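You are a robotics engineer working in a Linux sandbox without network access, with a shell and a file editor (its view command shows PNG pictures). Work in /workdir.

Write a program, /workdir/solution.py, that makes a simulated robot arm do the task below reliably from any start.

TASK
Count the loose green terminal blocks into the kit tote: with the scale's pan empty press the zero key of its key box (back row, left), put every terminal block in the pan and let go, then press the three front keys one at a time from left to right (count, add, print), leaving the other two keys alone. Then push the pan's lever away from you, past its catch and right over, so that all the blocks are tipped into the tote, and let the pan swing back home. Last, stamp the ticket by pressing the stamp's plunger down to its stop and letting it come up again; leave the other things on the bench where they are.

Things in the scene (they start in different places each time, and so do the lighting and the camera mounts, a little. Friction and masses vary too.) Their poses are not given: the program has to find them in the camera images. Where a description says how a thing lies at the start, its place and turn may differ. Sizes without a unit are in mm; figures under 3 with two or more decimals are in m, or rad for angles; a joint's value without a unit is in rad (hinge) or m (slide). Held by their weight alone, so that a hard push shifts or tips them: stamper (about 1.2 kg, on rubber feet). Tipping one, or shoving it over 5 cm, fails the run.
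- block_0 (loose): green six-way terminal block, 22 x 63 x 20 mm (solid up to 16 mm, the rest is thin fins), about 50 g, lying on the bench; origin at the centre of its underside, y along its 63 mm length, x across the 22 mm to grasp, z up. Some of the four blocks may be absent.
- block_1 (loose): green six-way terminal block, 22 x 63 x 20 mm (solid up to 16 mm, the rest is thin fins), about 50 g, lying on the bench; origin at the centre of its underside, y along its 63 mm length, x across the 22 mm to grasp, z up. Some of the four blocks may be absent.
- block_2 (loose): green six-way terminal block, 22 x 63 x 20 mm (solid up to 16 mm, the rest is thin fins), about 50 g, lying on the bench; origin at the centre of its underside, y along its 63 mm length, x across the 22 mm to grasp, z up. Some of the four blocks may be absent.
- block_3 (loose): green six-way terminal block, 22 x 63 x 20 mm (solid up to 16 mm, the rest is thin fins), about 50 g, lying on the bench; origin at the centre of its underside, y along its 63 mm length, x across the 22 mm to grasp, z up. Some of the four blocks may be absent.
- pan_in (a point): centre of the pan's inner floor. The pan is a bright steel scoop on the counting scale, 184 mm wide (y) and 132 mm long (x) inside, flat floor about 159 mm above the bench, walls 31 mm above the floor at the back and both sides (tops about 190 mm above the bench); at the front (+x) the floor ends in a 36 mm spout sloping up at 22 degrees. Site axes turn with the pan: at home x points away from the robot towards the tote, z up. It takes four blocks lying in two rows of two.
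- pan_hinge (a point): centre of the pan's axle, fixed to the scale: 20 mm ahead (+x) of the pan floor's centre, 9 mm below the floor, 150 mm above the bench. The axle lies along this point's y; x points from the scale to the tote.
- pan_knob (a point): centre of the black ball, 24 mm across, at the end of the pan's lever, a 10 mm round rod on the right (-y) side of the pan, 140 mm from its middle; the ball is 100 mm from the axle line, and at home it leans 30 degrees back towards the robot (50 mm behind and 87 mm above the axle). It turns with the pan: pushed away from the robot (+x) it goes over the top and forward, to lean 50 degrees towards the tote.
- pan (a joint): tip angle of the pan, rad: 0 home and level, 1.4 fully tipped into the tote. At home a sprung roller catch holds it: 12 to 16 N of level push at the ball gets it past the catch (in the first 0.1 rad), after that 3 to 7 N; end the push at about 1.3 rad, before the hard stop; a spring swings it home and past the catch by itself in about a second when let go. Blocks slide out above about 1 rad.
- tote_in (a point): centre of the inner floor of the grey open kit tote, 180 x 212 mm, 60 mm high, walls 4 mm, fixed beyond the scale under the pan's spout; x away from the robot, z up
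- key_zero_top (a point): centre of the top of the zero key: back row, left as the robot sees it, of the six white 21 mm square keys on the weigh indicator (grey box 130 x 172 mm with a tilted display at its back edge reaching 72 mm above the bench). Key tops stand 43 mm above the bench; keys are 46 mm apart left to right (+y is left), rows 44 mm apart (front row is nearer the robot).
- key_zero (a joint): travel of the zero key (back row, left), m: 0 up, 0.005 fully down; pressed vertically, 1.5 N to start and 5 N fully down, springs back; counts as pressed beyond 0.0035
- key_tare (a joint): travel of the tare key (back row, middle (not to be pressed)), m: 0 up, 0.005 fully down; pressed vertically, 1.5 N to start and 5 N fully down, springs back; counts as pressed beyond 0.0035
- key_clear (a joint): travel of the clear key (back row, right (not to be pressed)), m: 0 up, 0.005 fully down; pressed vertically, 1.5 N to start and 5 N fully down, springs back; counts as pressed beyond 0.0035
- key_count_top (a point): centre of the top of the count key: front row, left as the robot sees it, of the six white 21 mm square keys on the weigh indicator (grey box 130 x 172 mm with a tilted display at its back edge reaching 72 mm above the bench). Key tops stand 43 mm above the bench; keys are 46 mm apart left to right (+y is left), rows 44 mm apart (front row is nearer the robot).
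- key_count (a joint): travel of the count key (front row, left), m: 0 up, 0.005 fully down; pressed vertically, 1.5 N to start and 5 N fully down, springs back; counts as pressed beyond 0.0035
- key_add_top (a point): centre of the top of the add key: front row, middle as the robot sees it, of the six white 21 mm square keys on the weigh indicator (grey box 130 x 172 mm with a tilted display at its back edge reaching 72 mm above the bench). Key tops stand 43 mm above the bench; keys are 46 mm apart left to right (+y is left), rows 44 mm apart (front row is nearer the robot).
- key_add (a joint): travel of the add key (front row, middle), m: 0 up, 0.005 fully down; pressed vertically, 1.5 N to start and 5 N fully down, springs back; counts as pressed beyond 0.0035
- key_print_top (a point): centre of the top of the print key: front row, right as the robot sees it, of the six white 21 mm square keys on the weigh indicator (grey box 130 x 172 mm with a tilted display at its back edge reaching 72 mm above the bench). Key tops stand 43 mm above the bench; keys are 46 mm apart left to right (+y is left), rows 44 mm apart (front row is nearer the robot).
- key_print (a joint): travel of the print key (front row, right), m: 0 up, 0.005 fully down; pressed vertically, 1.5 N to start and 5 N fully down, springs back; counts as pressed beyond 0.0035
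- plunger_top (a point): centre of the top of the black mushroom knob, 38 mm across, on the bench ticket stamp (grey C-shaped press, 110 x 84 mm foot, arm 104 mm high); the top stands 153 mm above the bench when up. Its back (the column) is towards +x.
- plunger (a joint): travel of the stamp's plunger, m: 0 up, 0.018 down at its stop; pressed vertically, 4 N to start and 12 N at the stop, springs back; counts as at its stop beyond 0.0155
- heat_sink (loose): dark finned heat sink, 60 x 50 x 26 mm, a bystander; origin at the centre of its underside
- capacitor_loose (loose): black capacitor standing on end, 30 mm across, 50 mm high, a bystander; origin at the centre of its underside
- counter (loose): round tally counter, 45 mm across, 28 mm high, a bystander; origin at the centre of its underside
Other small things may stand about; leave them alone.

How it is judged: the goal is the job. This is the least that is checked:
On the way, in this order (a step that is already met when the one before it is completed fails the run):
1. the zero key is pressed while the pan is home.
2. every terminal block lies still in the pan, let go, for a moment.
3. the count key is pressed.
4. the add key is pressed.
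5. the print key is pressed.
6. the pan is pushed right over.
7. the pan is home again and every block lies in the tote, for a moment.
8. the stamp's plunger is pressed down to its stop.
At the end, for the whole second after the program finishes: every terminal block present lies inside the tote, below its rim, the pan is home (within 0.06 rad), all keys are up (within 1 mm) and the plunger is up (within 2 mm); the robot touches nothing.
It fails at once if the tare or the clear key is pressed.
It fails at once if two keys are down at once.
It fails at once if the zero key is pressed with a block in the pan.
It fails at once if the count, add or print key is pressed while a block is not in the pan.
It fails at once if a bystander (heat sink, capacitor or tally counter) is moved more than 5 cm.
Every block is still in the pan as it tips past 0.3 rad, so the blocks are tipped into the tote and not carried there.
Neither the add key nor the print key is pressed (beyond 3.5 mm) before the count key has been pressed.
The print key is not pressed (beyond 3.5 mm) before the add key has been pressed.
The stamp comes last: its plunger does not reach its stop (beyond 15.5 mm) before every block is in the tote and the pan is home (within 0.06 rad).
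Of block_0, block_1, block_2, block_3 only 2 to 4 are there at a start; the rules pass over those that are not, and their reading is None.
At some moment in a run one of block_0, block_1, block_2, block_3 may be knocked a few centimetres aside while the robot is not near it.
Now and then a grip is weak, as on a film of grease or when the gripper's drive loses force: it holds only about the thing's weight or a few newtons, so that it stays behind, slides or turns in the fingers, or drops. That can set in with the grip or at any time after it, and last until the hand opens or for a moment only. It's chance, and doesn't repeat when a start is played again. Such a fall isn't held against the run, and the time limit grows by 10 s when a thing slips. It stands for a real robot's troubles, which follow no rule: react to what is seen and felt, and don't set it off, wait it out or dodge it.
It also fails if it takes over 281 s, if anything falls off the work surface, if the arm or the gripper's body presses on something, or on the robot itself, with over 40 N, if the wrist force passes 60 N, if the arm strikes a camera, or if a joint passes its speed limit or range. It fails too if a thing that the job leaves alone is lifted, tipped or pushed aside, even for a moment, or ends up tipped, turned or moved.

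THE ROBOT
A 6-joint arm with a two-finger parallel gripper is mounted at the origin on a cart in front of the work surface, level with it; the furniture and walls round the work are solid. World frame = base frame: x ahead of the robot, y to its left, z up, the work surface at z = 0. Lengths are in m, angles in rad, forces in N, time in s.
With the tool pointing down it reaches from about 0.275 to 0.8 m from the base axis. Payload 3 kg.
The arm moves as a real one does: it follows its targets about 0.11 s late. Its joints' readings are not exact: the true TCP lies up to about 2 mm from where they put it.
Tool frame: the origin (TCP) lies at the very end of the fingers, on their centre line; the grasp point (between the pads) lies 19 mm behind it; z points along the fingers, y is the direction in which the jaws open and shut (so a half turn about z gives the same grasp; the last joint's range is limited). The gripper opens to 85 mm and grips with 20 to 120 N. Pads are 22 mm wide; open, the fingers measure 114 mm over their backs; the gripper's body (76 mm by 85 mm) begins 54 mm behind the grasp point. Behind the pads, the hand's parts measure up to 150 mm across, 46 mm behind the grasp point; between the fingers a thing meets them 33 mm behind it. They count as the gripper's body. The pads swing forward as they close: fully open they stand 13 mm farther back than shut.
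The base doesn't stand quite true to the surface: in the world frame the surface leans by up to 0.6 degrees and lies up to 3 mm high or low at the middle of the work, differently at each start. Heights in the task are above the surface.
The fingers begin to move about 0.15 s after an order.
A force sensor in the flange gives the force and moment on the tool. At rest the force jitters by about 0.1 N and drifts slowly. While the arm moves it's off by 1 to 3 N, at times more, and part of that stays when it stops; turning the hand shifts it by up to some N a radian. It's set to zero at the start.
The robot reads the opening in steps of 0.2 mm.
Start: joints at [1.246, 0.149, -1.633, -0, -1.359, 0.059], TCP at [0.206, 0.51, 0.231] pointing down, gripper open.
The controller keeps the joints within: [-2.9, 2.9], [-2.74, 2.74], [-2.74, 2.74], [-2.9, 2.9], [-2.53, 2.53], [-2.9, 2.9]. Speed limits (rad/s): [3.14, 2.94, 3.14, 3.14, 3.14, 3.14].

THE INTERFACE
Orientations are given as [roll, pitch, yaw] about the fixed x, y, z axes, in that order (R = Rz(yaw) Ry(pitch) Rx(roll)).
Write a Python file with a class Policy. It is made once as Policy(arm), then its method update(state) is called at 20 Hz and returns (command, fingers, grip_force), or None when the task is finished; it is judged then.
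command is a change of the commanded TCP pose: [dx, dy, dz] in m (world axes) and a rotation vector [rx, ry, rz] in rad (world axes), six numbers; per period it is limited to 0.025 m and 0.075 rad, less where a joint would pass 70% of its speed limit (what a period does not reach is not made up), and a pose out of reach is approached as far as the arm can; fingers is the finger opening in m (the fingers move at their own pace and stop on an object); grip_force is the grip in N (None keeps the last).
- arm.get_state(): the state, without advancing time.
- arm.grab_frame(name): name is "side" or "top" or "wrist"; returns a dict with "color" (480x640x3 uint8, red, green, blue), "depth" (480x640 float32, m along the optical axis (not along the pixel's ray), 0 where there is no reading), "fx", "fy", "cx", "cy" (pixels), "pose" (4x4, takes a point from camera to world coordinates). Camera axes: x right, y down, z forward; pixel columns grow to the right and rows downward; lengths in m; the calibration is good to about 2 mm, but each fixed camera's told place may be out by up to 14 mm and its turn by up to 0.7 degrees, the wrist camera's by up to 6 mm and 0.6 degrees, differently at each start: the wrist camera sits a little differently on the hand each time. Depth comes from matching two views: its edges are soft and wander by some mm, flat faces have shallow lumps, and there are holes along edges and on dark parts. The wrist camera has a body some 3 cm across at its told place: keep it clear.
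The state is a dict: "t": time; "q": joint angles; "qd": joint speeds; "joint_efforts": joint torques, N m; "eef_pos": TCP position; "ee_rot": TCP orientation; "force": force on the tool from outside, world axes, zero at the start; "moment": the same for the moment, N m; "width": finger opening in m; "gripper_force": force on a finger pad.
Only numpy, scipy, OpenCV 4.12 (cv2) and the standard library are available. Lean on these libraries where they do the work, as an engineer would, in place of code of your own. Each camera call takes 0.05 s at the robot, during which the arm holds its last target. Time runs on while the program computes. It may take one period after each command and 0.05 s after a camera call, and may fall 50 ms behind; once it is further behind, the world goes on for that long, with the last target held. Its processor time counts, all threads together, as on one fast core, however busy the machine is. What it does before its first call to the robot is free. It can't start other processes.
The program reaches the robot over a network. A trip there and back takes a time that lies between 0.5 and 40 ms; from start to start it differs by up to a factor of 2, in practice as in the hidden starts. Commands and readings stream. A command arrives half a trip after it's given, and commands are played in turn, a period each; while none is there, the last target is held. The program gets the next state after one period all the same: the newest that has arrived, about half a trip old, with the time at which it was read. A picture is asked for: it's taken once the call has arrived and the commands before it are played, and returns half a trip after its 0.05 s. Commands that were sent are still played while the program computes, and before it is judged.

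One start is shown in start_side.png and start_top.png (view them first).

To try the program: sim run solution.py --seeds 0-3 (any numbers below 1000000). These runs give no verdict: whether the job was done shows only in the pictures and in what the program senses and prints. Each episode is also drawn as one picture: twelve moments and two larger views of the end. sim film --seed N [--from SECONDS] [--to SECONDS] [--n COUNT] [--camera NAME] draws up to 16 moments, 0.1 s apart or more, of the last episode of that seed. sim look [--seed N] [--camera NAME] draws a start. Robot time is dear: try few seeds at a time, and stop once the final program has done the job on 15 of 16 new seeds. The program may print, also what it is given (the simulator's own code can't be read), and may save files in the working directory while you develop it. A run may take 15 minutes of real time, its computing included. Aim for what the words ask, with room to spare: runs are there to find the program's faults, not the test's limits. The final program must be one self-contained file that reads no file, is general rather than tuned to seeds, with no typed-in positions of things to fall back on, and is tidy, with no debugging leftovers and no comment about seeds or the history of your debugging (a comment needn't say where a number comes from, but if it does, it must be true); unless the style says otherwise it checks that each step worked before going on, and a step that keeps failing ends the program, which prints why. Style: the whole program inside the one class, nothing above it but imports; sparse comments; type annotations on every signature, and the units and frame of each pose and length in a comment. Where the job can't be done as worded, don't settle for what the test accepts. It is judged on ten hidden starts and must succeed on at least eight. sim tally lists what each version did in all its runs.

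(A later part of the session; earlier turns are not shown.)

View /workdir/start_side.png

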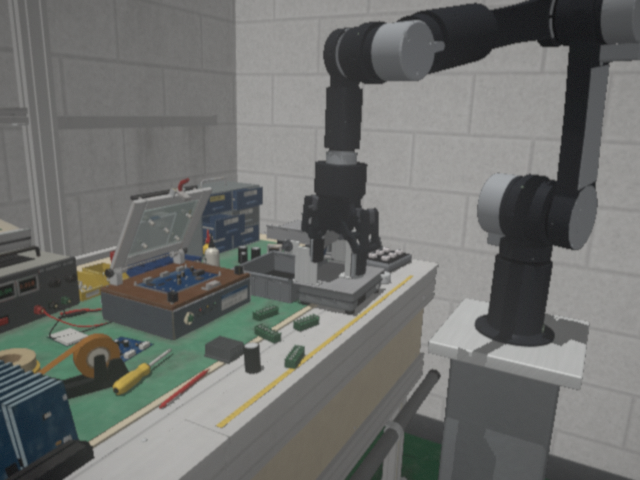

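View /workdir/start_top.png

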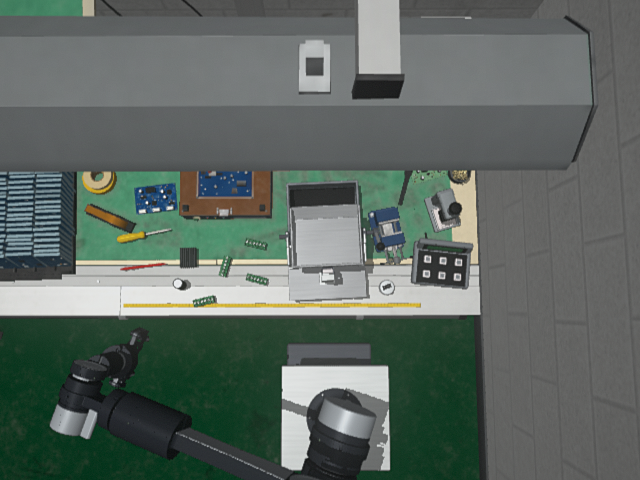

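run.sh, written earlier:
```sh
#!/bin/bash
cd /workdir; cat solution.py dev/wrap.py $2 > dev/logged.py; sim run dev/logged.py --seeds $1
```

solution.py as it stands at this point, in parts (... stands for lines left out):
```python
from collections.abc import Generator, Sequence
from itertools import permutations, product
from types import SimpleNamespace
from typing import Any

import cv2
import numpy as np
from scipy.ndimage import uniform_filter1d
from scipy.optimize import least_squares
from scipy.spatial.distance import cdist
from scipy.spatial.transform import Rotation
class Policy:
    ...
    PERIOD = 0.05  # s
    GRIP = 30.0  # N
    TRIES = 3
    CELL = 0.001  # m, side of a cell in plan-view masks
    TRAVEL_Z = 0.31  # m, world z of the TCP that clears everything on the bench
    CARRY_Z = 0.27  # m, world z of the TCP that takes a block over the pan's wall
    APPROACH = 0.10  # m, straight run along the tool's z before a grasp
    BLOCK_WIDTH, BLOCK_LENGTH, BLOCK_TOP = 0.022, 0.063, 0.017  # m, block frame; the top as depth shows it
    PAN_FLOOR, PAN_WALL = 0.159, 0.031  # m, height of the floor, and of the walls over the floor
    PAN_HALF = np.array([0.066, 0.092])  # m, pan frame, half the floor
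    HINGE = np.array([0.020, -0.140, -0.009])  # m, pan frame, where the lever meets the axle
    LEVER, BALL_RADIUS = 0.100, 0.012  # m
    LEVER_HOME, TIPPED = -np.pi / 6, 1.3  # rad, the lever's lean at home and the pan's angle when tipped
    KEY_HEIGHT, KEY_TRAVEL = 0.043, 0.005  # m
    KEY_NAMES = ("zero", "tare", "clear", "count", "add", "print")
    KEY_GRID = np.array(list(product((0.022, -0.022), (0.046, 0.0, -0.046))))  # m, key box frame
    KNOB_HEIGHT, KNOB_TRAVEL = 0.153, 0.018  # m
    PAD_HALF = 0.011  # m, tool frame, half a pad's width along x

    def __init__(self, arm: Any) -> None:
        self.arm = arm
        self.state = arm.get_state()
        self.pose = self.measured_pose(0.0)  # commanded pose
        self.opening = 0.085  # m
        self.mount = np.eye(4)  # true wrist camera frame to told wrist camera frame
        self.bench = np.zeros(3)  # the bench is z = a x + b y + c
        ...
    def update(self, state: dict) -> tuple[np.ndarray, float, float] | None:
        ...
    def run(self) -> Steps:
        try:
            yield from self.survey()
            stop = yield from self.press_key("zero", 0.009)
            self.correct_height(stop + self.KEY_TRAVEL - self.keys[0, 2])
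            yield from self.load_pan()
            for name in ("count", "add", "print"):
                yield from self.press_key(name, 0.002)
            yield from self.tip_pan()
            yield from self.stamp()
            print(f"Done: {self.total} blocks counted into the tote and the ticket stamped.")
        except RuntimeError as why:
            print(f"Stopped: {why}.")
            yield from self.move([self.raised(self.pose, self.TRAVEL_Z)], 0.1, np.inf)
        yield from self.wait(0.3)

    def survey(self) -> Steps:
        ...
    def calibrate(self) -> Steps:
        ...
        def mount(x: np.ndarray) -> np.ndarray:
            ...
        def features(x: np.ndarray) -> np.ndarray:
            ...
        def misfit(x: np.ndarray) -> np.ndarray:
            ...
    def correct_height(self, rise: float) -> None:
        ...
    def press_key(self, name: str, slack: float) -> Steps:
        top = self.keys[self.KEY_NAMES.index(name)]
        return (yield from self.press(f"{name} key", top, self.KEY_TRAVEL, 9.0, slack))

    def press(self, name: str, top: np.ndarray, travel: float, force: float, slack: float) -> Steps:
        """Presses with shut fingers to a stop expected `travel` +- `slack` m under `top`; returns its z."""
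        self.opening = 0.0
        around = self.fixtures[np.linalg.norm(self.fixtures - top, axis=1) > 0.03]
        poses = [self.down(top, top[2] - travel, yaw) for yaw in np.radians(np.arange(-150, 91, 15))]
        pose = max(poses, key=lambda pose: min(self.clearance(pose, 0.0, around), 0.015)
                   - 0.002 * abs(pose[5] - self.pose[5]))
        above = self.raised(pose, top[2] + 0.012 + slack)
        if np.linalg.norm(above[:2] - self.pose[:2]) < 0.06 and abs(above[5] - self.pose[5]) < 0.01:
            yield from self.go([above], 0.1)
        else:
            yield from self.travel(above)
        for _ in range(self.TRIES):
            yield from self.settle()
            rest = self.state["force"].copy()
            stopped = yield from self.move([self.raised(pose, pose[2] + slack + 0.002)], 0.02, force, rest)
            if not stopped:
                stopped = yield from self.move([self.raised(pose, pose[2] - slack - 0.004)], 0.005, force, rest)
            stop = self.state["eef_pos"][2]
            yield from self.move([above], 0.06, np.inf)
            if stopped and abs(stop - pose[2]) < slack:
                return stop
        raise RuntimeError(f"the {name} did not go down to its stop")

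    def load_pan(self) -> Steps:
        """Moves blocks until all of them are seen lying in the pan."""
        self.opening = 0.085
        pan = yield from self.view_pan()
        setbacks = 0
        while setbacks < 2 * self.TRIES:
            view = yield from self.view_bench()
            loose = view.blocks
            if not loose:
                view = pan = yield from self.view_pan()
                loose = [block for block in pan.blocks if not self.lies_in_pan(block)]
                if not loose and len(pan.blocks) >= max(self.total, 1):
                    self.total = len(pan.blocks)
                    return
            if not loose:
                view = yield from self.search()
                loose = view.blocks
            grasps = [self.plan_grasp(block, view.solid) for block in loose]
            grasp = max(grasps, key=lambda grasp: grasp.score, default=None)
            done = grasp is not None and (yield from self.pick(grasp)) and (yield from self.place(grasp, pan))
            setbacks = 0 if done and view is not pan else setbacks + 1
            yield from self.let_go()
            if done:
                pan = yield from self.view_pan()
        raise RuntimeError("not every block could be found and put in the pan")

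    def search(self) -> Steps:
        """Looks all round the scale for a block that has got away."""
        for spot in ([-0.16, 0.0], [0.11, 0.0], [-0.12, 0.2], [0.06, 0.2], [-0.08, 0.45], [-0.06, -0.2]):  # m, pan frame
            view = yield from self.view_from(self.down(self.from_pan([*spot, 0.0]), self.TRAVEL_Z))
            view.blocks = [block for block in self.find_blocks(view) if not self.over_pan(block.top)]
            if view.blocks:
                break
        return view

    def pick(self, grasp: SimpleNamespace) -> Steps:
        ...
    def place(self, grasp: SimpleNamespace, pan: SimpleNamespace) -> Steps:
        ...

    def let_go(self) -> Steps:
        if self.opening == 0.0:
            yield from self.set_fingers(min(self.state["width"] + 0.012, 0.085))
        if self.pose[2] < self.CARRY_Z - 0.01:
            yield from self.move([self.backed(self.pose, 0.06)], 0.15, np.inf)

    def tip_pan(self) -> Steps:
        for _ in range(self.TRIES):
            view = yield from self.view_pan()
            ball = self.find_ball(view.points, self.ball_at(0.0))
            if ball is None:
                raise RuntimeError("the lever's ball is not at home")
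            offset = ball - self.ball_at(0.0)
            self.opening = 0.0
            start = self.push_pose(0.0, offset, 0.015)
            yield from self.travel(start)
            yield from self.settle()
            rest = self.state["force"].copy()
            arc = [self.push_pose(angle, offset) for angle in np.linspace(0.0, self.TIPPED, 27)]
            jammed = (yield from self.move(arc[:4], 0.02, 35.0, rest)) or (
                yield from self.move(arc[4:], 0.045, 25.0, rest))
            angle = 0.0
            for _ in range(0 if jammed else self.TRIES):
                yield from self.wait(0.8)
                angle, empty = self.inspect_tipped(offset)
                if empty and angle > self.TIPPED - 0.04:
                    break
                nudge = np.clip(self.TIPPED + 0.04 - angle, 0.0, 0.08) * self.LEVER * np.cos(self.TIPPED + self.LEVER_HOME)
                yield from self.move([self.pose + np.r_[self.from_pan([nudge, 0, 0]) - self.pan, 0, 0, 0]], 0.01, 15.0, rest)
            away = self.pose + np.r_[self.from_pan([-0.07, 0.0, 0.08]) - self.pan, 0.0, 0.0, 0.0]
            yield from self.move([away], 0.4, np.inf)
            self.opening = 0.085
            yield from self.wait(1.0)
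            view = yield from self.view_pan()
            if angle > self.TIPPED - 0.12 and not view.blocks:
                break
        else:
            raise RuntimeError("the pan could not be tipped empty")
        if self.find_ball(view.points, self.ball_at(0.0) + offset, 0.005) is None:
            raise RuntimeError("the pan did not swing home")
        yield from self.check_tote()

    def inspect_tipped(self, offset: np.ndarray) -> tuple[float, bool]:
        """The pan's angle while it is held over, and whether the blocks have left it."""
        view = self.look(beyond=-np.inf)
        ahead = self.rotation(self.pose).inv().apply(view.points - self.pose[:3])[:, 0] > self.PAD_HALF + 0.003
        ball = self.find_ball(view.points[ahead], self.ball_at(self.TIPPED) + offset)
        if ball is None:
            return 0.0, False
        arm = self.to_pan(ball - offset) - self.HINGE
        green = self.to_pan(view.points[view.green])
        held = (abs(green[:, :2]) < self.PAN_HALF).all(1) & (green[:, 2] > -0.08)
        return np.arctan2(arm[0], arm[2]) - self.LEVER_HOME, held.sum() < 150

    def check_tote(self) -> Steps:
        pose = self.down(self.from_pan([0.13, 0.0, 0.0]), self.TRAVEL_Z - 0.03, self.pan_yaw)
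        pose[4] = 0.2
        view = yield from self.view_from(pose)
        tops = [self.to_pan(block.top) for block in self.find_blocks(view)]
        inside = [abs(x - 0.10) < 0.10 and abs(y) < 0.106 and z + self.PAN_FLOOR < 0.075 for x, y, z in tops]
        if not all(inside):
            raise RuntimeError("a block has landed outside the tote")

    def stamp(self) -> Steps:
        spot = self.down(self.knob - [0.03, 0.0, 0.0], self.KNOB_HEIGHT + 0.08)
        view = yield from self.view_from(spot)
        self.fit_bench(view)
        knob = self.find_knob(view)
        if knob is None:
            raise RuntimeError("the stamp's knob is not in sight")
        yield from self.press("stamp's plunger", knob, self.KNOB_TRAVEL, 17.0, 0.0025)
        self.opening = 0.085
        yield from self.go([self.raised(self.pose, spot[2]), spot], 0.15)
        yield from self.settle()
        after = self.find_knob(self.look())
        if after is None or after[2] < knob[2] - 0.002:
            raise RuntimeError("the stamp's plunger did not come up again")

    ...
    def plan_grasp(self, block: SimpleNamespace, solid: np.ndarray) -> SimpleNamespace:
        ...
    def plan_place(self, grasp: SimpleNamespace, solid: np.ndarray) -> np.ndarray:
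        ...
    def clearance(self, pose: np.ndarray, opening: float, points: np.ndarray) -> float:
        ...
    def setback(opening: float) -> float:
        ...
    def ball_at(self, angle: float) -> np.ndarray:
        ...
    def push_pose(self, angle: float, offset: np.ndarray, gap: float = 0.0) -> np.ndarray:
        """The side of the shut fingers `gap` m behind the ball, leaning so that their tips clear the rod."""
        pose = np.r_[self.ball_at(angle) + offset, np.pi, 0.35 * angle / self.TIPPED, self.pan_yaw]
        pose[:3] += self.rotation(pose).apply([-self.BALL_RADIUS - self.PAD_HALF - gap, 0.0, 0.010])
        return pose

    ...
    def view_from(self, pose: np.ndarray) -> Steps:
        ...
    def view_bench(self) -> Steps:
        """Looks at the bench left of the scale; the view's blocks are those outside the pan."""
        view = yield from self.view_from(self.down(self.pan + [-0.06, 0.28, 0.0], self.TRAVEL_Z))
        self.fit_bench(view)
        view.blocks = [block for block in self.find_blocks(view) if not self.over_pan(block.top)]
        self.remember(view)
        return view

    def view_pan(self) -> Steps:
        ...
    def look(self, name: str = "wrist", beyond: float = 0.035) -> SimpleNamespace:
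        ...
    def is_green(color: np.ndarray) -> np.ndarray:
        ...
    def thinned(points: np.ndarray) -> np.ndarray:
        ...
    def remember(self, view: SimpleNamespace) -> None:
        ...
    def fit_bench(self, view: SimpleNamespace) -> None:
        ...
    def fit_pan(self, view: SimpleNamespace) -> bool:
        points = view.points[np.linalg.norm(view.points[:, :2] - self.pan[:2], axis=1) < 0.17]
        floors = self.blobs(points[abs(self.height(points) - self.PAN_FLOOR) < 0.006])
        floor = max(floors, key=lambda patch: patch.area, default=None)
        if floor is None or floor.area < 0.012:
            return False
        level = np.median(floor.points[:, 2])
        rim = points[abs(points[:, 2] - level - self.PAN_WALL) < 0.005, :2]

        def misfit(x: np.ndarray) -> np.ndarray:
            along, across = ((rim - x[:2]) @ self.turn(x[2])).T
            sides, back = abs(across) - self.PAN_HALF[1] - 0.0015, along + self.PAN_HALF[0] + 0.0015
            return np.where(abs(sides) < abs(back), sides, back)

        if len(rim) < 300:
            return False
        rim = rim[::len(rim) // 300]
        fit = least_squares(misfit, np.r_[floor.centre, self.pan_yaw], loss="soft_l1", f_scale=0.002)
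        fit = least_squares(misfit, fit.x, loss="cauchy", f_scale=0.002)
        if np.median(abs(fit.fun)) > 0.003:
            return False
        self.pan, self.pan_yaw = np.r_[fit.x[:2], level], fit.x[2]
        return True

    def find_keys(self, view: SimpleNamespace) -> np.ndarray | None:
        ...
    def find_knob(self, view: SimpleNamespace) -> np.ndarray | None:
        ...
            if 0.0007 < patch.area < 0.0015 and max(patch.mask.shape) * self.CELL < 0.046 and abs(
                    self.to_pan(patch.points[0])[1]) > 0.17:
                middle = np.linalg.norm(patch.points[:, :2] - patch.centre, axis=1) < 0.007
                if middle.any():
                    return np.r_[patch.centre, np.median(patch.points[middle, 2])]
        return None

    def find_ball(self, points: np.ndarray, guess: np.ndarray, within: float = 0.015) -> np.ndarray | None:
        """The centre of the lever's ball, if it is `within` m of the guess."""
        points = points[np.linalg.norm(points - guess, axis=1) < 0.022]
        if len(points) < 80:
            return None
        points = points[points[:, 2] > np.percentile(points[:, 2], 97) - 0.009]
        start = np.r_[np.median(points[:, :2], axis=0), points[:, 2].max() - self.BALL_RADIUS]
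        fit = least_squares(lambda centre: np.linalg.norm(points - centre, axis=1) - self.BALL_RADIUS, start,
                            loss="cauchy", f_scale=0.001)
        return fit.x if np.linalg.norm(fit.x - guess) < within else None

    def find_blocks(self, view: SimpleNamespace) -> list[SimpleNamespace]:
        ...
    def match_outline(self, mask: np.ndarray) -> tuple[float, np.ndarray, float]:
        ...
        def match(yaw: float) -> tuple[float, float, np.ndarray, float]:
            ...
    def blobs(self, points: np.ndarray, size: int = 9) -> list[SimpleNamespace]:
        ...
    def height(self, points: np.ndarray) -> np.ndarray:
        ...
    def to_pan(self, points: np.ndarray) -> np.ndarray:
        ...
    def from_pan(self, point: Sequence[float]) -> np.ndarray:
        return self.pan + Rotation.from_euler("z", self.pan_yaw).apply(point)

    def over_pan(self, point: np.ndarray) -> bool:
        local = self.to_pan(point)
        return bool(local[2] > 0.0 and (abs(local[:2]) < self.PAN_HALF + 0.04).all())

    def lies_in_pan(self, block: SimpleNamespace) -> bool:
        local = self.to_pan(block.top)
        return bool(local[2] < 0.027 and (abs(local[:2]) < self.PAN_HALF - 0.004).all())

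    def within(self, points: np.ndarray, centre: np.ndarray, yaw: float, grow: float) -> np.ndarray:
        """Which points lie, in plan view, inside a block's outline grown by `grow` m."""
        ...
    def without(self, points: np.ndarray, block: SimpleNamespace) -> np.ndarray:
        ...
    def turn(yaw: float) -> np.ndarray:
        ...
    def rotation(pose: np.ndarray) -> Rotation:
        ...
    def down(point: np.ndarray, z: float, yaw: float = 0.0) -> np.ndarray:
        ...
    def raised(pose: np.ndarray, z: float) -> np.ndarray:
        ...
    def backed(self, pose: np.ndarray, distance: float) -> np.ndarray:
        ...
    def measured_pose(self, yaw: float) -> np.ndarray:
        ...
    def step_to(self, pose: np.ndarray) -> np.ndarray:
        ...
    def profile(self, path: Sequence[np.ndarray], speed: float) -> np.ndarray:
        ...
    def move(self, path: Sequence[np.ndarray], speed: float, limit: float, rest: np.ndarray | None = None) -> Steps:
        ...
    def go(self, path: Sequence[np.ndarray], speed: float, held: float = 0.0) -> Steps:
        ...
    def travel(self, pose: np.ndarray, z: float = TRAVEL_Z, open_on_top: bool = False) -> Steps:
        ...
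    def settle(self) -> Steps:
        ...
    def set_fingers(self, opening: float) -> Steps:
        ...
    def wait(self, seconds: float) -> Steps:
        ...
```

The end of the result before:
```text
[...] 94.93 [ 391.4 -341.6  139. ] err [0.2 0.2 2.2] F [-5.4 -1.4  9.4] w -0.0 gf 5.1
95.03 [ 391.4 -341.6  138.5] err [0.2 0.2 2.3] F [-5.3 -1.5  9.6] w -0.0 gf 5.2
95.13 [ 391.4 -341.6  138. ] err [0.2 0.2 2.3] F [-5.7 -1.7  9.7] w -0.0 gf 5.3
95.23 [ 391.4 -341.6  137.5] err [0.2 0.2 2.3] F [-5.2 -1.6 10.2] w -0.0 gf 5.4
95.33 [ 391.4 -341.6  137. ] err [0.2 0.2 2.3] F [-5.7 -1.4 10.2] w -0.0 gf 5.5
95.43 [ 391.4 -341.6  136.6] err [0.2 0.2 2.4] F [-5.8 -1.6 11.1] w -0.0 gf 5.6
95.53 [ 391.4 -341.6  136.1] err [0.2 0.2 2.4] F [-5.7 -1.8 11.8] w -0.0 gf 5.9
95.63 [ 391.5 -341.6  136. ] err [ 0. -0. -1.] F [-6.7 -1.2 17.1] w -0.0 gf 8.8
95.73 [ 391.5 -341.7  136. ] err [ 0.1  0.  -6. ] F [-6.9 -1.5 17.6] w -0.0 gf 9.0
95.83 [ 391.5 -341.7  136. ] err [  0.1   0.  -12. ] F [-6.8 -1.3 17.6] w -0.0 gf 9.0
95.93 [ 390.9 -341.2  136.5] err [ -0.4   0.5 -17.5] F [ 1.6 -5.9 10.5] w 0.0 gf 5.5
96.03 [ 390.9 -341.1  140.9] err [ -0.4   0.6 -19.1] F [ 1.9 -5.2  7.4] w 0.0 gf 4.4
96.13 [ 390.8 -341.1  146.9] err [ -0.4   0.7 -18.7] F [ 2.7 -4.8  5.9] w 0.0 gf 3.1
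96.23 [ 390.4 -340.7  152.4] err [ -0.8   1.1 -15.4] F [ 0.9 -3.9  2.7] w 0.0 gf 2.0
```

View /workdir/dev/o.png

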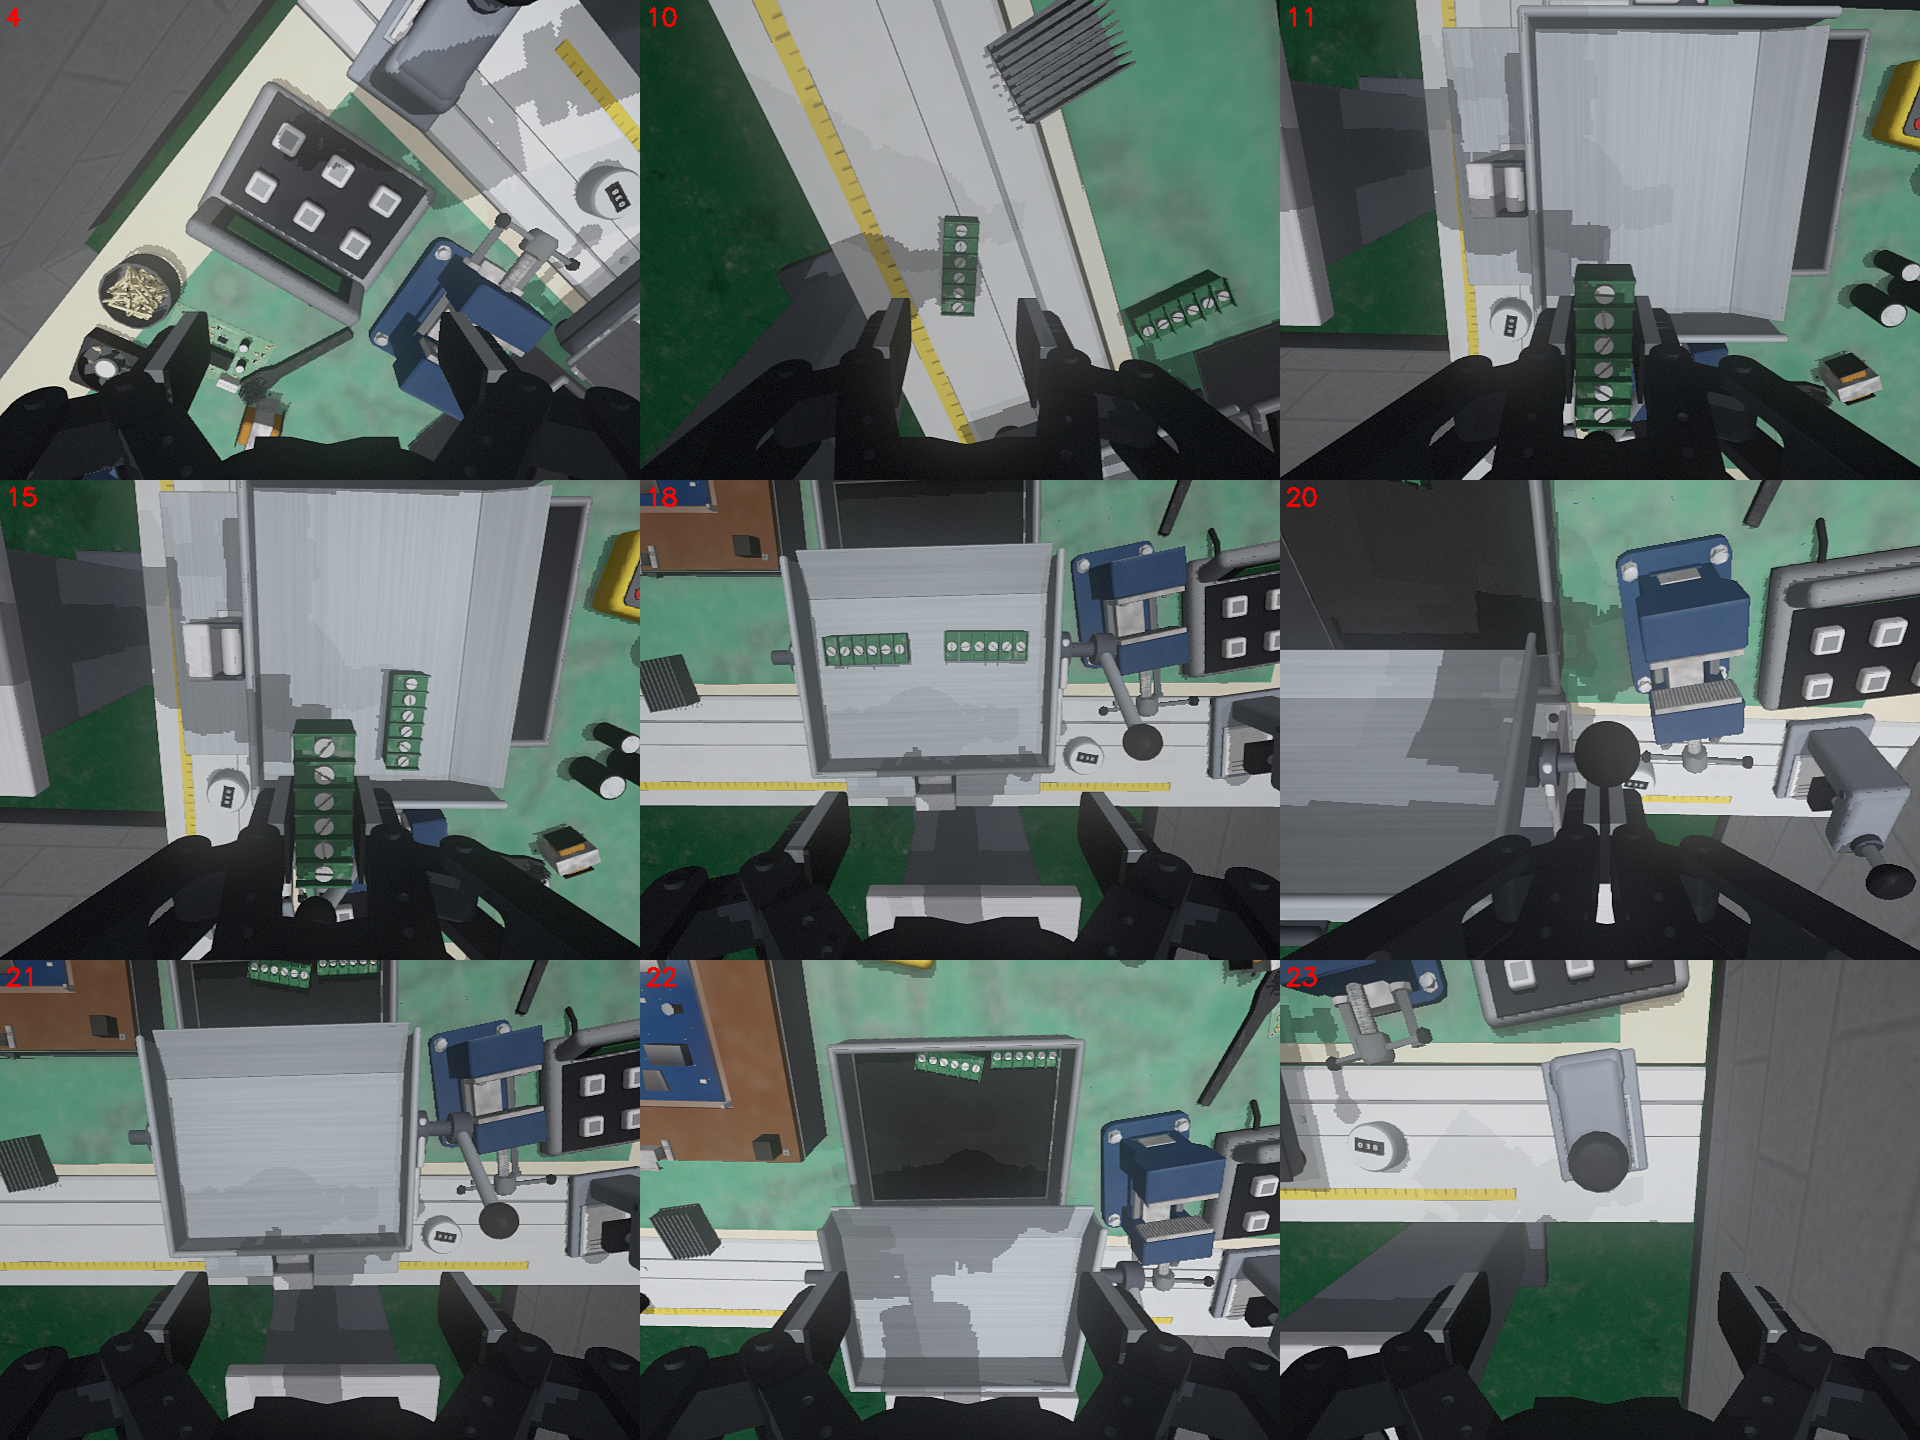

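```bash
cd /workdir; python3 - <<'E'
s=open('solution.py').read()
def between(a,b,new):
    global s
    i=s.index(a);j=s.index(b,i);s=s[:i]+new+s[j:]
def rep(a,b):
    global s
    assert s.count(a)==1,(a,s.count(a));s=s.replace(a,b)
rep('self.press_key("zero", 0.009)','self.press_key("zero", 0.011)')
rep('self.press_key(name, 0.002)','self.press_key(name, 0.004)')
rep('self.KEY_TRAVEL, 9.0, slack','self.KEY_TRAVEL, 10.0, slack')
rep('self.KNOB_TRAVEL, 17.0, 0.0025','self.KNOB_TRAVEL, 18.0, 0.005')
between('        above = self.raised(pose, top[2] + 0.012 + slack)','    def load_pan','''        above = self.raised(pose, top[2] + 0.010 + slack)
        if np.linalg.norm(above[:2] - self.pose[:2]) < 0.06 and abs(above[5] - self.pose[5]) < 0.01:
            yield from self.go([above], 0.1)
        else:
            yield from self.travel(above)
        for _ in range(self.TRIES):
            yield from self.go([self.raised(pose, top[2] + slack + 0.002)], 0.04)
            yield from self.settle()
            rest, touch, push = self.state["force"][2], -np.inf, 0.0
            for step in self.profile([self.raised(pose, pose[2] - slack - 0.005)], 0.008):
                stop, push = self.state["eef_pos"][2], self.state["force"][2] - rest
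                if push > 2.0 or self.state["gripper_force"] > 0.3:
                    touch = max(touch, stop)
                if push > force:
                    break
                yield self.step_to(step)
            yield from self.move([self.raised(pose, top[2] + 0.003)], 0.025, np.inf)
            yield from self.move([above], 0.06, np.inf)
            if push > force and abs(stop - pose[2]) < slack and touch - stop > 0.7 * travel:
                return stop
        raise RuntimeError(f"the {name} did not go down to its stop")

''')
rep('''            yield from self.move([self.backed(self.pose, 0.06)], 0.15, np.inf)''','''            yield from self.move([self.backed(self.pose, self.APPROACH)], 0.15, np.inf)''')
between('    def tip_pan','    def stamp','''    def tip_pan(self) -> Steps:
        view = yield from self.view_pan()
        ball = self.find_ball(view.points, self.ball_at(0.0))
        offset = np.zeros(3) if ball is None else ball - self.ball_at(0.0)
        for _ in range(self.TRIES):
            over = yield from self.push_lever(offset)
            away = self.pose + np.r_[self.from_pan([-0.07, 0.0, 0.08]) - self.pan, 0.0, 0.0, 0.0]
            yield from self.move([away], 0.4, np.inf)
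            self.opening = 0.085
            yield from self.wait(1.0)
            if not (yield from self.view_pan()).blocks and over:
                return
        raise RuntimeError("the pan could not be tipped empty")

    def push_lever(self, offset: np.ndarray) -> Steps:
        """Takes the ball, seen `offset` m from where the pan puts it, along its arc; returns whether it got over."""
        self.opening = 0.0
        yield from self.travel(self.push_pose(0.0, offset, 0.015))
        yield from self.settle()
        rest = self.state["force"].copy()
        arc = [self.push_pose(angle, offset) for angle in np.linspace(0.0, self.TIPPED, 27)]
        if (yield from self.move(arc[:4], 0.02, 40.0, rest)) or (yield from self.move(arc[4:], 0.045, 35.0, rest)):
            return False
        for nudge in range(1, self.TRIES + 1):
            yield from self.wait(0.8)
            angle, empty = self.inspect_tipped(offset)
            if (empty and angle > self.TIPPED - 0.04) or angle > self.TIPPED + 0.05 or nudge == self.TRIES:
                break
            yield from self.move([self.push_pose(self.TIPPED + 0.035 * nudge, offset)], 0.02, 15.0, rest)
        return angle > self.TIPPED - 0.1

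    def inspect_tipped(self, offset: np.ndarray) -> tuple[float, bool]:
        """The pan's angle while it is held over, and whether the blocks have left it."""
        view = self.look(beyond=-np.inf)
        hand = self.rotation(self.pose)
        ahead = hand.inv().apply(view.points - self.pose[:3])[:, 0] > self.PAD_HALF + 0.003
        pushed = self.pose[:3] - hand.apply(self.PUSH)
        ball = self.find_ball(view.points[ahead], pushed)
        arm = self.to_pan((pushed if ball is None else ball) - offset) - self.HINGE
        green = self.to_pan(view.points[view.green])
        held = (abs(green[:, :2]) < self.PAN_HALF + [0.02, 0.0]).all(1) & (green[:, 2] > -0.08)
        return np.arctan2(arm[0], arm[2]) - self.LEVER_HOME, held.sum() < 150

    def check_tote(self) -> Steps:
        """Counts the blocks in the tote; as they can hide each other, a short count means a search round it."""
        pose = self.down(self.from_pan([0.075, 0.0, 0.0]), self.TRAVEL_Z - 0.04, self.pan_yaw)
        blocks = self.find_blocks((yield from self.view_from(pose)))
        if sum(self.in_tote(block.top) for block in blocks) < self.total:
            if (yield from self.search(lambda top: not self.in_tote(top))).blocks:
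                raise RuntimeError("a block has landed outside the tote")

''')
rep('''            yield from self.tip_pan()
''','''            yield from self.tip_pan()
            yield from self.check_tote()
''')
rep('''        pose[:3] += self.rotation(pose).apply([-self.BALL_RADIUS - self.PAD_HALF - gap, 0.0, 0.010])''','''        pose[:3] += self.rotation(pose).apply(self.PUSH - [gap, 0.0, 0.0])''')
rep('''half a pad's width along x
''','''half a pad's width along x
    PUSH = np.array([-BALL_RADIUS - PAD_HALF, 0.0, 0.010])  # m, tool frame, from the ball to the TCP that pushes it
''')
rep("view = yield from self.search()","view = yield from self.search(lambda top: not self.over_pan(top))")
rep("def search(self) -> Steps:","def search(self, astray: Callable[[np.ndarray], bool]) -> Steps:")
rep('''            view.blocks = [block for block in self.find_blocks(view) if not self.over_pan(block.top)]
            if view.blocks:''','''            view.blocks = [block for block in self.find_blocks(view) if astray(block.top)]
            if view.blocks:''')
rep("import Generator, Sequence","import Callable, Generator, Sequence")
rep('''    def lies_in_pan(''','''    def in_tote(self, point: np.ndarray) -> bool:
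        return bool((abs(self.to_pan(point)[:2] - self.TOTE) < self.TOTE_HALF).all() and self.height(point) < 0.065)

    def lies_in_pan(''')
rep('''    HINGE =''','''    TOTE, TOTE_HALF = np.array([0.103, 0.0]), np.array([0.090, 0.106])  # m, pan frame, the tote's centre and half size
    HINGE =''')
rep('''        level = np.median(floor.points[:, 2])
''','''        level = np.median(floor.points[:, 2])
        flat = floor.points[abs(floor.points[:, 0] - floor.centre[0]) < 0.045]
        if abs(np.polyfit(flat[:, 0], self.height(flat), 1)[0]) > 0.04:
            return False
''')
rep('''    def find_ball(self, points: np.ndarray, guess: np.ndarray, within: float = 0.015) -> np.ndarray | None:
        """The centre of the lever's ball, if it is `within` m of the guess."""''','''    def find_ball(self, points: np.ndarray, guess: np.ndarray) -> np.ndarray | None:
        """The centre of the lever's ball, if it is seen near the guess."""''')
rep("np.linalg.norm(fit.x - guess) < within","np.linalg.norm(fit.x - guess) < 0.010")
open('solution.py','w').write(s)
E
cat >> dev/wrap.py <<'E'
    def find_ball(s,pts,g):
        r=super().find_ball(pts,g); s.say('ball',None if r is None else (1000*(r-g)).round(1)); return r
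    def check_tote(s):
        yield from super().check_tote(); s.say('tote ok')
E
time dev/run.sh 2,20,7,23
```

```text
seed 2: stopped at 111.77 s: the program stopped with an error, or used up its computing time (111.77 s, 3.88 s of it while the program computed)
  peaks (forces smoothed over 0.04 s; joint_speed as a share of its limit): {'wrist_N': 26.72, 'joint_speed': 0.44}
  printed:
    Traceback (most recent call last):
      File "/workdir/dev/logged.py", line 800, in update
        fn='/workdir/dev/data/run_%d.pkl'%_tm.time_ns(); _pk.dump((s._fr,s._log),open(fn,'wb')); print(fn)
                                                         ~~~~~~~~^^^^^^^^^^^^^^^^^^^^^^^^^^^^^^
    OSError: [Errno 27] File too large
    2.7 [f1] bench [[369.0, 194.0, 22.0], [457.0, 334.0, 22.0]]
    4.9 [f2] pan [0.4473 0.0305 0.1615] -0.045 []
    14.9 [f7] mount [-0.2635 -4.8554 -1.4073] [ 0.0009 -0.0051 -0.0016] total 2
    20.8 [f7] zero key depth 8.7 yaw 0.26
    23.5 [f9] pan [0.4526 0.0318 0.1579] -0.045 []
    25.4 [f10] bench [[375.0, 196.0, 18.0], [463.0, 336.0, 19.0]]
    30.9 [f11] pick True [ 0.4641  0.3365  0.0041  3.1416  0.     -1.0314] clr 0.0100 0.042 0.021204
    38.1 [f12] place True [0.027  0.045  0.0047] [ 3.1416  0.     -1.6161] w 0.0212
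    42.2 [f13] pan [0.4527 0.0323 0.1579] -0.039 [[27.0, 46.0, 17.0]]
    44.1 [f14] bench [[374.0, 197.0, 18.0]]
    49.7 [f15] pick True [0.3749 0.1927 0.0025 3.1416 0.5    1.3792] clr 0.0093 0.078 0.061008
    55.7 [f16] place True [-0.0281 -0.03    0.0045] [ 3.1416  0.5    -0.039 ] w 0.0610
    58.9 [f17] pan [0.4526 0.0322 0.158 ] -0.045 [[-26.0, -30.0, 16.0], [27.0, 47.0, 17.0]]
    61.1 [f18] bench []
    63.0 [f19] pan [0.4526 0.0317 0.1579] -0.046 [[-55.0, 2.0, 17.0], [27.0, 47.0, 17.0]]
    68.6 [f19] count key depth 5.2 yaw -0.26
    72.2 [f19] add key depth 4.9 yaw -0.26
    75.8 [f19] print key depth 4.8 yaw -0.26
    79.1 [f20] pan [0.4526 0.0326 0.1579] -0.046 [[-55.0, 1.0, 17.0], [27.0, 46.0, 17.0]]
    79.1 [f20] ball [-0.5  1.4 -2.5]
    86.1 [f21] ball [-0.5 -1.8 -0.4]
    86.1 [f21] tipped (np.float64(1.2997994795530048), np.True_)
    89.2 [f22] pan [0.4529 0.0317 0.1579] -0.044 []
    102.5 [f29] tote ok
    110.2 [f30] stamp's plunger depth 17.1 yaw 0.00
    Done: 2 blocks counted into the tote and the ticket stamped.
seed 20: stopped at 140.69 s: the program stopped with an error, or used up its computing time (140.69 s, 5.72 s of it while the program computed)
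  peaks (forces smoothed over 0.04 s; joint_speed as a share of its limit): {'wrist_N': 24.2, 'joint_speed': 0.44}
  printed:
    Traceback (most recent call last):
      File "/workdir/dev/logged.py", line 800, in update
        fn='/workdir/dev/data/run_%d.pkl'%_tm.time_ns(); _pk.dump((s._fr,s._log),open(fn,'wb')); print(fn)
                                                         ~~~~~~~~^^^^^^^^^^^^^^^^^^^^^^^^^^^^^^
    OSError: [Errno 27] File too large
    2.5 [f1] bench [[359.0, 263.0, 21.0], [394.0, 354.0, 21.0], [395.0, 195.0, 20.0], [509.0, 398.0, 20.0]]
    4.9 [f2] pan [0.4702 0.0424 0.1644] 0.004 []
    14.6 [f7] mount [-0.3996  0.0363  0.0796] [0.0073 0.003  0.0004] total 4
    20.6 [f7] zero key depth 9.1 yaw 0.00
    23.3 [f9] pan [0.4718 0.0422 0.1596] 0.003 []
    25.3 [f10] bench [[363.0, 262.0, 16.0], [399.0, 193.0, 16.0], [396.0, 353.0, 16.0], [512.0, 397.0, 15.0]]
    30.3 [f11] pick True [0.3971 0.3525 0.0019 3.1416 0.     0.2971] clr 0.0100 0.042 0.021204
    37.7 [f12] place True [-0.027   0.045   0.0047] [3.1416 0.     1.574 ] w 0.0212
    41.8 [f13] pan [0.472  0.0423 0.1596] 0.002 [[-28.0, 48.0, 17.0]]
    43.7 [f14] bench [[363.0, 262.0, 16.0], [399.0, 193.0, 16.0], [512.0, 398.0, 16.0]]
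    48.9 [f15] pick True [ 0.3631  0.2616  0.0024  3.1416  0.     -0.3572] clr 0.0100 0.042 0.021204
    55.7 [f16] place True [0.027  0.045  0.0047] [ 3.1416  0.     -1.5692] w 0.0212
    59.8 [f17] pan [0.4719 0.0424 0.1597] 0.004 [[-27.0, 48.0, 17.0], [27.0, 47.0, 17.0]]
    61.8 [f18] bench [[399.0, 193.0, 16.0], [512.0, 397.0, 15.0]]
    67.3 [f19] pick True [0.5122 0.3934 0.0022 3.1416 0.     1.351 ] clr 0.0100 0.042 0.021204
    74.5 [f20] place True [ 0.036  -0.045   0.0047] [3.1416 0.     1.5749] w 0.0212
    78.7 [f21] pan [0.4719 0.0423 0.1596] 0.006 [[-27.0, 48.0, 17.0], [27.0, 47.0, 17.0], [36.0, -43.0, 17.0]]
    80.7 [f22] bench [[399.0, 193.0, 16.0]]
    86.8 [f23] pick True [0.3988 0.1902 0.003  3.1416 0.5    1.3993] clr 0.0095 0.078 0.061008
    92.9 [f24] place True [-0.0101 -0.03    0.0045] [3.1416 0.5    0.0061] w 0.0608
    96.1 [f25] pan [0.4719 0.0424 0.1597] -0.000 [[-28.0, 49.0, 17.0], [-9.0, -30.0, 17.0], [27.0, 47.0, 17.0], [36.0, -42.0, 17.0]]
    98.2 [f26] bench []
    100.3 [f27] pan [0.4718 0.0424 0.1597] 0.004 [[-27.0, 48.0, 17.0], [-9.0, -30.0, 17.0], [27.0, 47.0, 17.0], [36.0, -43.0, 17.0]]
    106.0 [f27] count key depth 5.0 yaw 0.26
    110.8 [f27] add key depth 4.6 yaw 0.00
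    115.5 [f27] print key depth 4.4 yaw -0.52
    118.8 [f28] pan [0.4719 0.042  0.1597] 0.000 [[-28.0, 49.0, 17.0], [-8.0, -30.0, 17.0], [27.0, 47.0, 17.0], [36.0, -43.0, 17.0]]
    118.8 [f28] ball [-0.2  0.8 -0.5]
    125.7 [f29] ball [ 0.2 -0.5  0.8]
    125.7 [f29] tipped (np.float64(1.295691568260433), np.True_)
    128.6 [f30] pan [0.4718 0.0422 0.1596] 0.001 []
    130.1 [f31] tote ok
    139.2 [f32] stamp's plunger depth 17.6 yaw 0.00
    Done: 4 blocks counted into the tote and the ticket stamped.
seed 7: ran (120.82 s, 3.91 s of it while the program computed)
  peaks (forces smoothed over 0.04 s; joint_speed as a share of its limit): {'wrist_N': 24.93, 'joint_speed': 0.47}
  printed:
    2.3 [f1] bench [[367.0, 395.0, 26.0], [445.0, 324.0, 25.0], [486.0, 455.0, 25.0]]
    4.5 [f2] pan [0.4703 0.0442 0.1643] -0.020 []
    14.2 [f7] mount [ 1.9911 -0.2901 -0.1418] [ 0.0071 -0.0018 -0.0006] total 3
    20.2 [f7] zero key depth 9.2 yaw 0.00
    22.7 [f9] pan [0.4726 0.0428 0.1598] -0.028 []
    24.8 [f10] bench [[370.0, 394.0, 21.0], [446.0, 323.0, 20.0], [489.0, 455.0, 22.0]]
    29.8 [f11] pick True [ 0.4465  0.3227  0.0065  3.1416  0.     -0.1356] clr 0.0100 0.042 0.021204
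    36.7 [f12] place True [-0.027   0.045   0.0047] [ 3.1416  0.     -1.5985] w 0.0212
    40.8 [f13] pan [0.4726 0.0432 0.1598] -0.027 [[-55.0, 30.0, 17.0]]
    42.8 [f14] bench [[371.0, 394.0, 21.0], [489.0, 454.0, 21.0]]
    48.0 [f15] pick True [ 0.3717  0.3939  0.0066  3.1416  0.     -0.7517] clr 0.0100 0.042 0.021204
    55.3 [f16] place True [0.027  0.045  0.0047] [ 3.1416  0.     -1.5975] w 0.0212
    59.3 [f17] pan [0.4724 0.0425 0.1597] -0.021 [[-55.0, 31.0, 17.0], [27.0, 47.0, 18.0]]
    61.2 [f18] bench [[489.0, 455.0, 21.0]]
    66.4 [f19] pick True [ 0.4916  0.4535  0.0074  3.1416  0.     -1.079 ] clr 0.0100 0.042 0.021204
    74.0 [f20] place True [ 0.036  -0.045   0.0047] [ 3.1416  0.     -1.5921] w 0.0212
    78.0 [f21] pan [0.4724 0.0426 0.1598] -0.019 [[-55.0, 30.0, 17.0], [27.0, 47.0, 18.0], [36.0, -45.0, 16.0]]
    80.0 [f22] bench []
    82.0 [f23] pan [0.4726 0.0428 0.1598] -0.023 [[-55.0, 30.0, 17.0], [26.0, 47.0, 17.0], [36.0, -46.0, 16.0]]
    87.5 [f23] count key depth 5.0 yaw 0.00
    91.1 [f23] add key depth 4.9 yaw 0.00
    94.7 [f23] print key depth 4.8 yaw 0.00
    97.9 [f24] pan [0.4727 0.0429 0.1598] -0.025 [[-55.0, 30.0, 17.0], [26.0, 47.0, 17.0], [36.0, -46.0, 17.0]]
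    97.9 [f24] ball [ 0.3 -0.  -2.5]
    104.6 [f25] ball [-0.2 -0.5 -0.7]
    104.6 [f25] tipped (np.float64(1.3031012898953946), np.True_)
    107.6 [f26] pan [0.4725 0.0429 0.1597] -0.021 []
    109.0 [f27] tote ok
    117.9 [f28] stamp's plunger depth 17.5 yaw 0.00
    Done: 3 blocks counted into the tote and the ticket stamped.
    /workdir/dev/data/run_1799224231991602933.pkl
seed 23: ran (102.67 s, 2.48 s of it while the program computed)
  peaks (forces smoothed over 0.04 s; joint_speed as a share of its limit): {'wrist_N': 27.9, 'joint_speed': 0.44}
  printed:
    2.3 [f1] bench [[364.0, 338.0, 24.0], [427.0, 427.0, 23.0]]
    4.4 [f2] pan [0.4978 0.047  0.1675] -0.041 []
    14.1 [f7] mount [-0.3059 -1.8427 -0.5503] [ 0.0067 -0.0036 -0.0012] total 2
    20.5 [f7] zero key depth 10.5 yaw 0.52
    23.2 [f9] pan [0.5016 0.0486 0.1616] -0.045 []
    25.1 [f10] bench [[369.0, 340.0, 18.0], [432.0, 429.0, 17.0]]
    29.8 [f11] pick True [0.3697 0.3395 0.0047 3.1416 0.     0.218 ] clr 0.0100 0.042 0.021204
    36.8 [f12] place True [ 0.027  -0.045   0.0047] [ 3.1416 -0.      1.526 ] w 0.0210
    40.7 [f13] pan [0.5015 0.0487 0.1616] -0.047 [[27.0, -44.0, 17.0]]
    42.6 [f14] bench [[432.0, 431.0, 17.0]]
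    48.1 [f15] pick True [0.4315 0.4268 0.0045 3.1416 0.     1.4552] clr 0.0100 0.042 0.021018
    55.1 [f16] place True [-0.0268 -0.0449  0.0167] [ 3.1412 -0.0016  1.5232] w 0.0212
    59.1 [f17] pan [0.5014 0.0486 0.1616] -0.047 [[-36.0, -44.0, 22.0], [5.0, -55.0, 17.0]]
    61.0 [f18] bench []
    62.8 [f19] pan [0.5015 0.0486 0.1616] -0.041 [[-36.0, -45.0, 22.0], [4.0, -55.0, 17.0]]
    68.3 [f19] count key depth 4.9 yaw -0.79
    71.9 [f19] add key depth 4.7 yaw -0.79
    75.5 [f19] print key depth 4.7 yaw -0.79
    78.9 [f20] pan [0.5014 0.0487 0.1616] -0.045 [[-36.0, -45.0, 22.0], [5.0, -55.0, 17.0]]
    78.9 [f20] ball [ 0.9 -0.1  0.2]
    85.6 [f21] ball [0.5 0.4 0.7]
    85.6 [f21] tipped (np.float64(1.2987556290427364), np.True_)
    88.6 [f22] pan [0.5015 0.0485 0.1616] -0.045 []
    90.4 [f23] tote ok
    99.7 [f24] stamp's plunger depth 18.0 yaw 0.00
    Done: 2 blocks counted into the tote and the ticket stamped.
    /workdir/dev/data/run_1799224188793419773.pkl
seed 2 drawn, picture: /workdir/pics/film_7_2.png
seed 7 drawn, picture: /workdir/pics/film_7_7.png
seed 20 drawn, picture: /workdir/pics/film_7_20.png
seed 23 drawn, picture: /workdir/pics/film_7_23.png
4 run

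real	3m36.409s
user	0m0.040s
sys	0m0.007s
```

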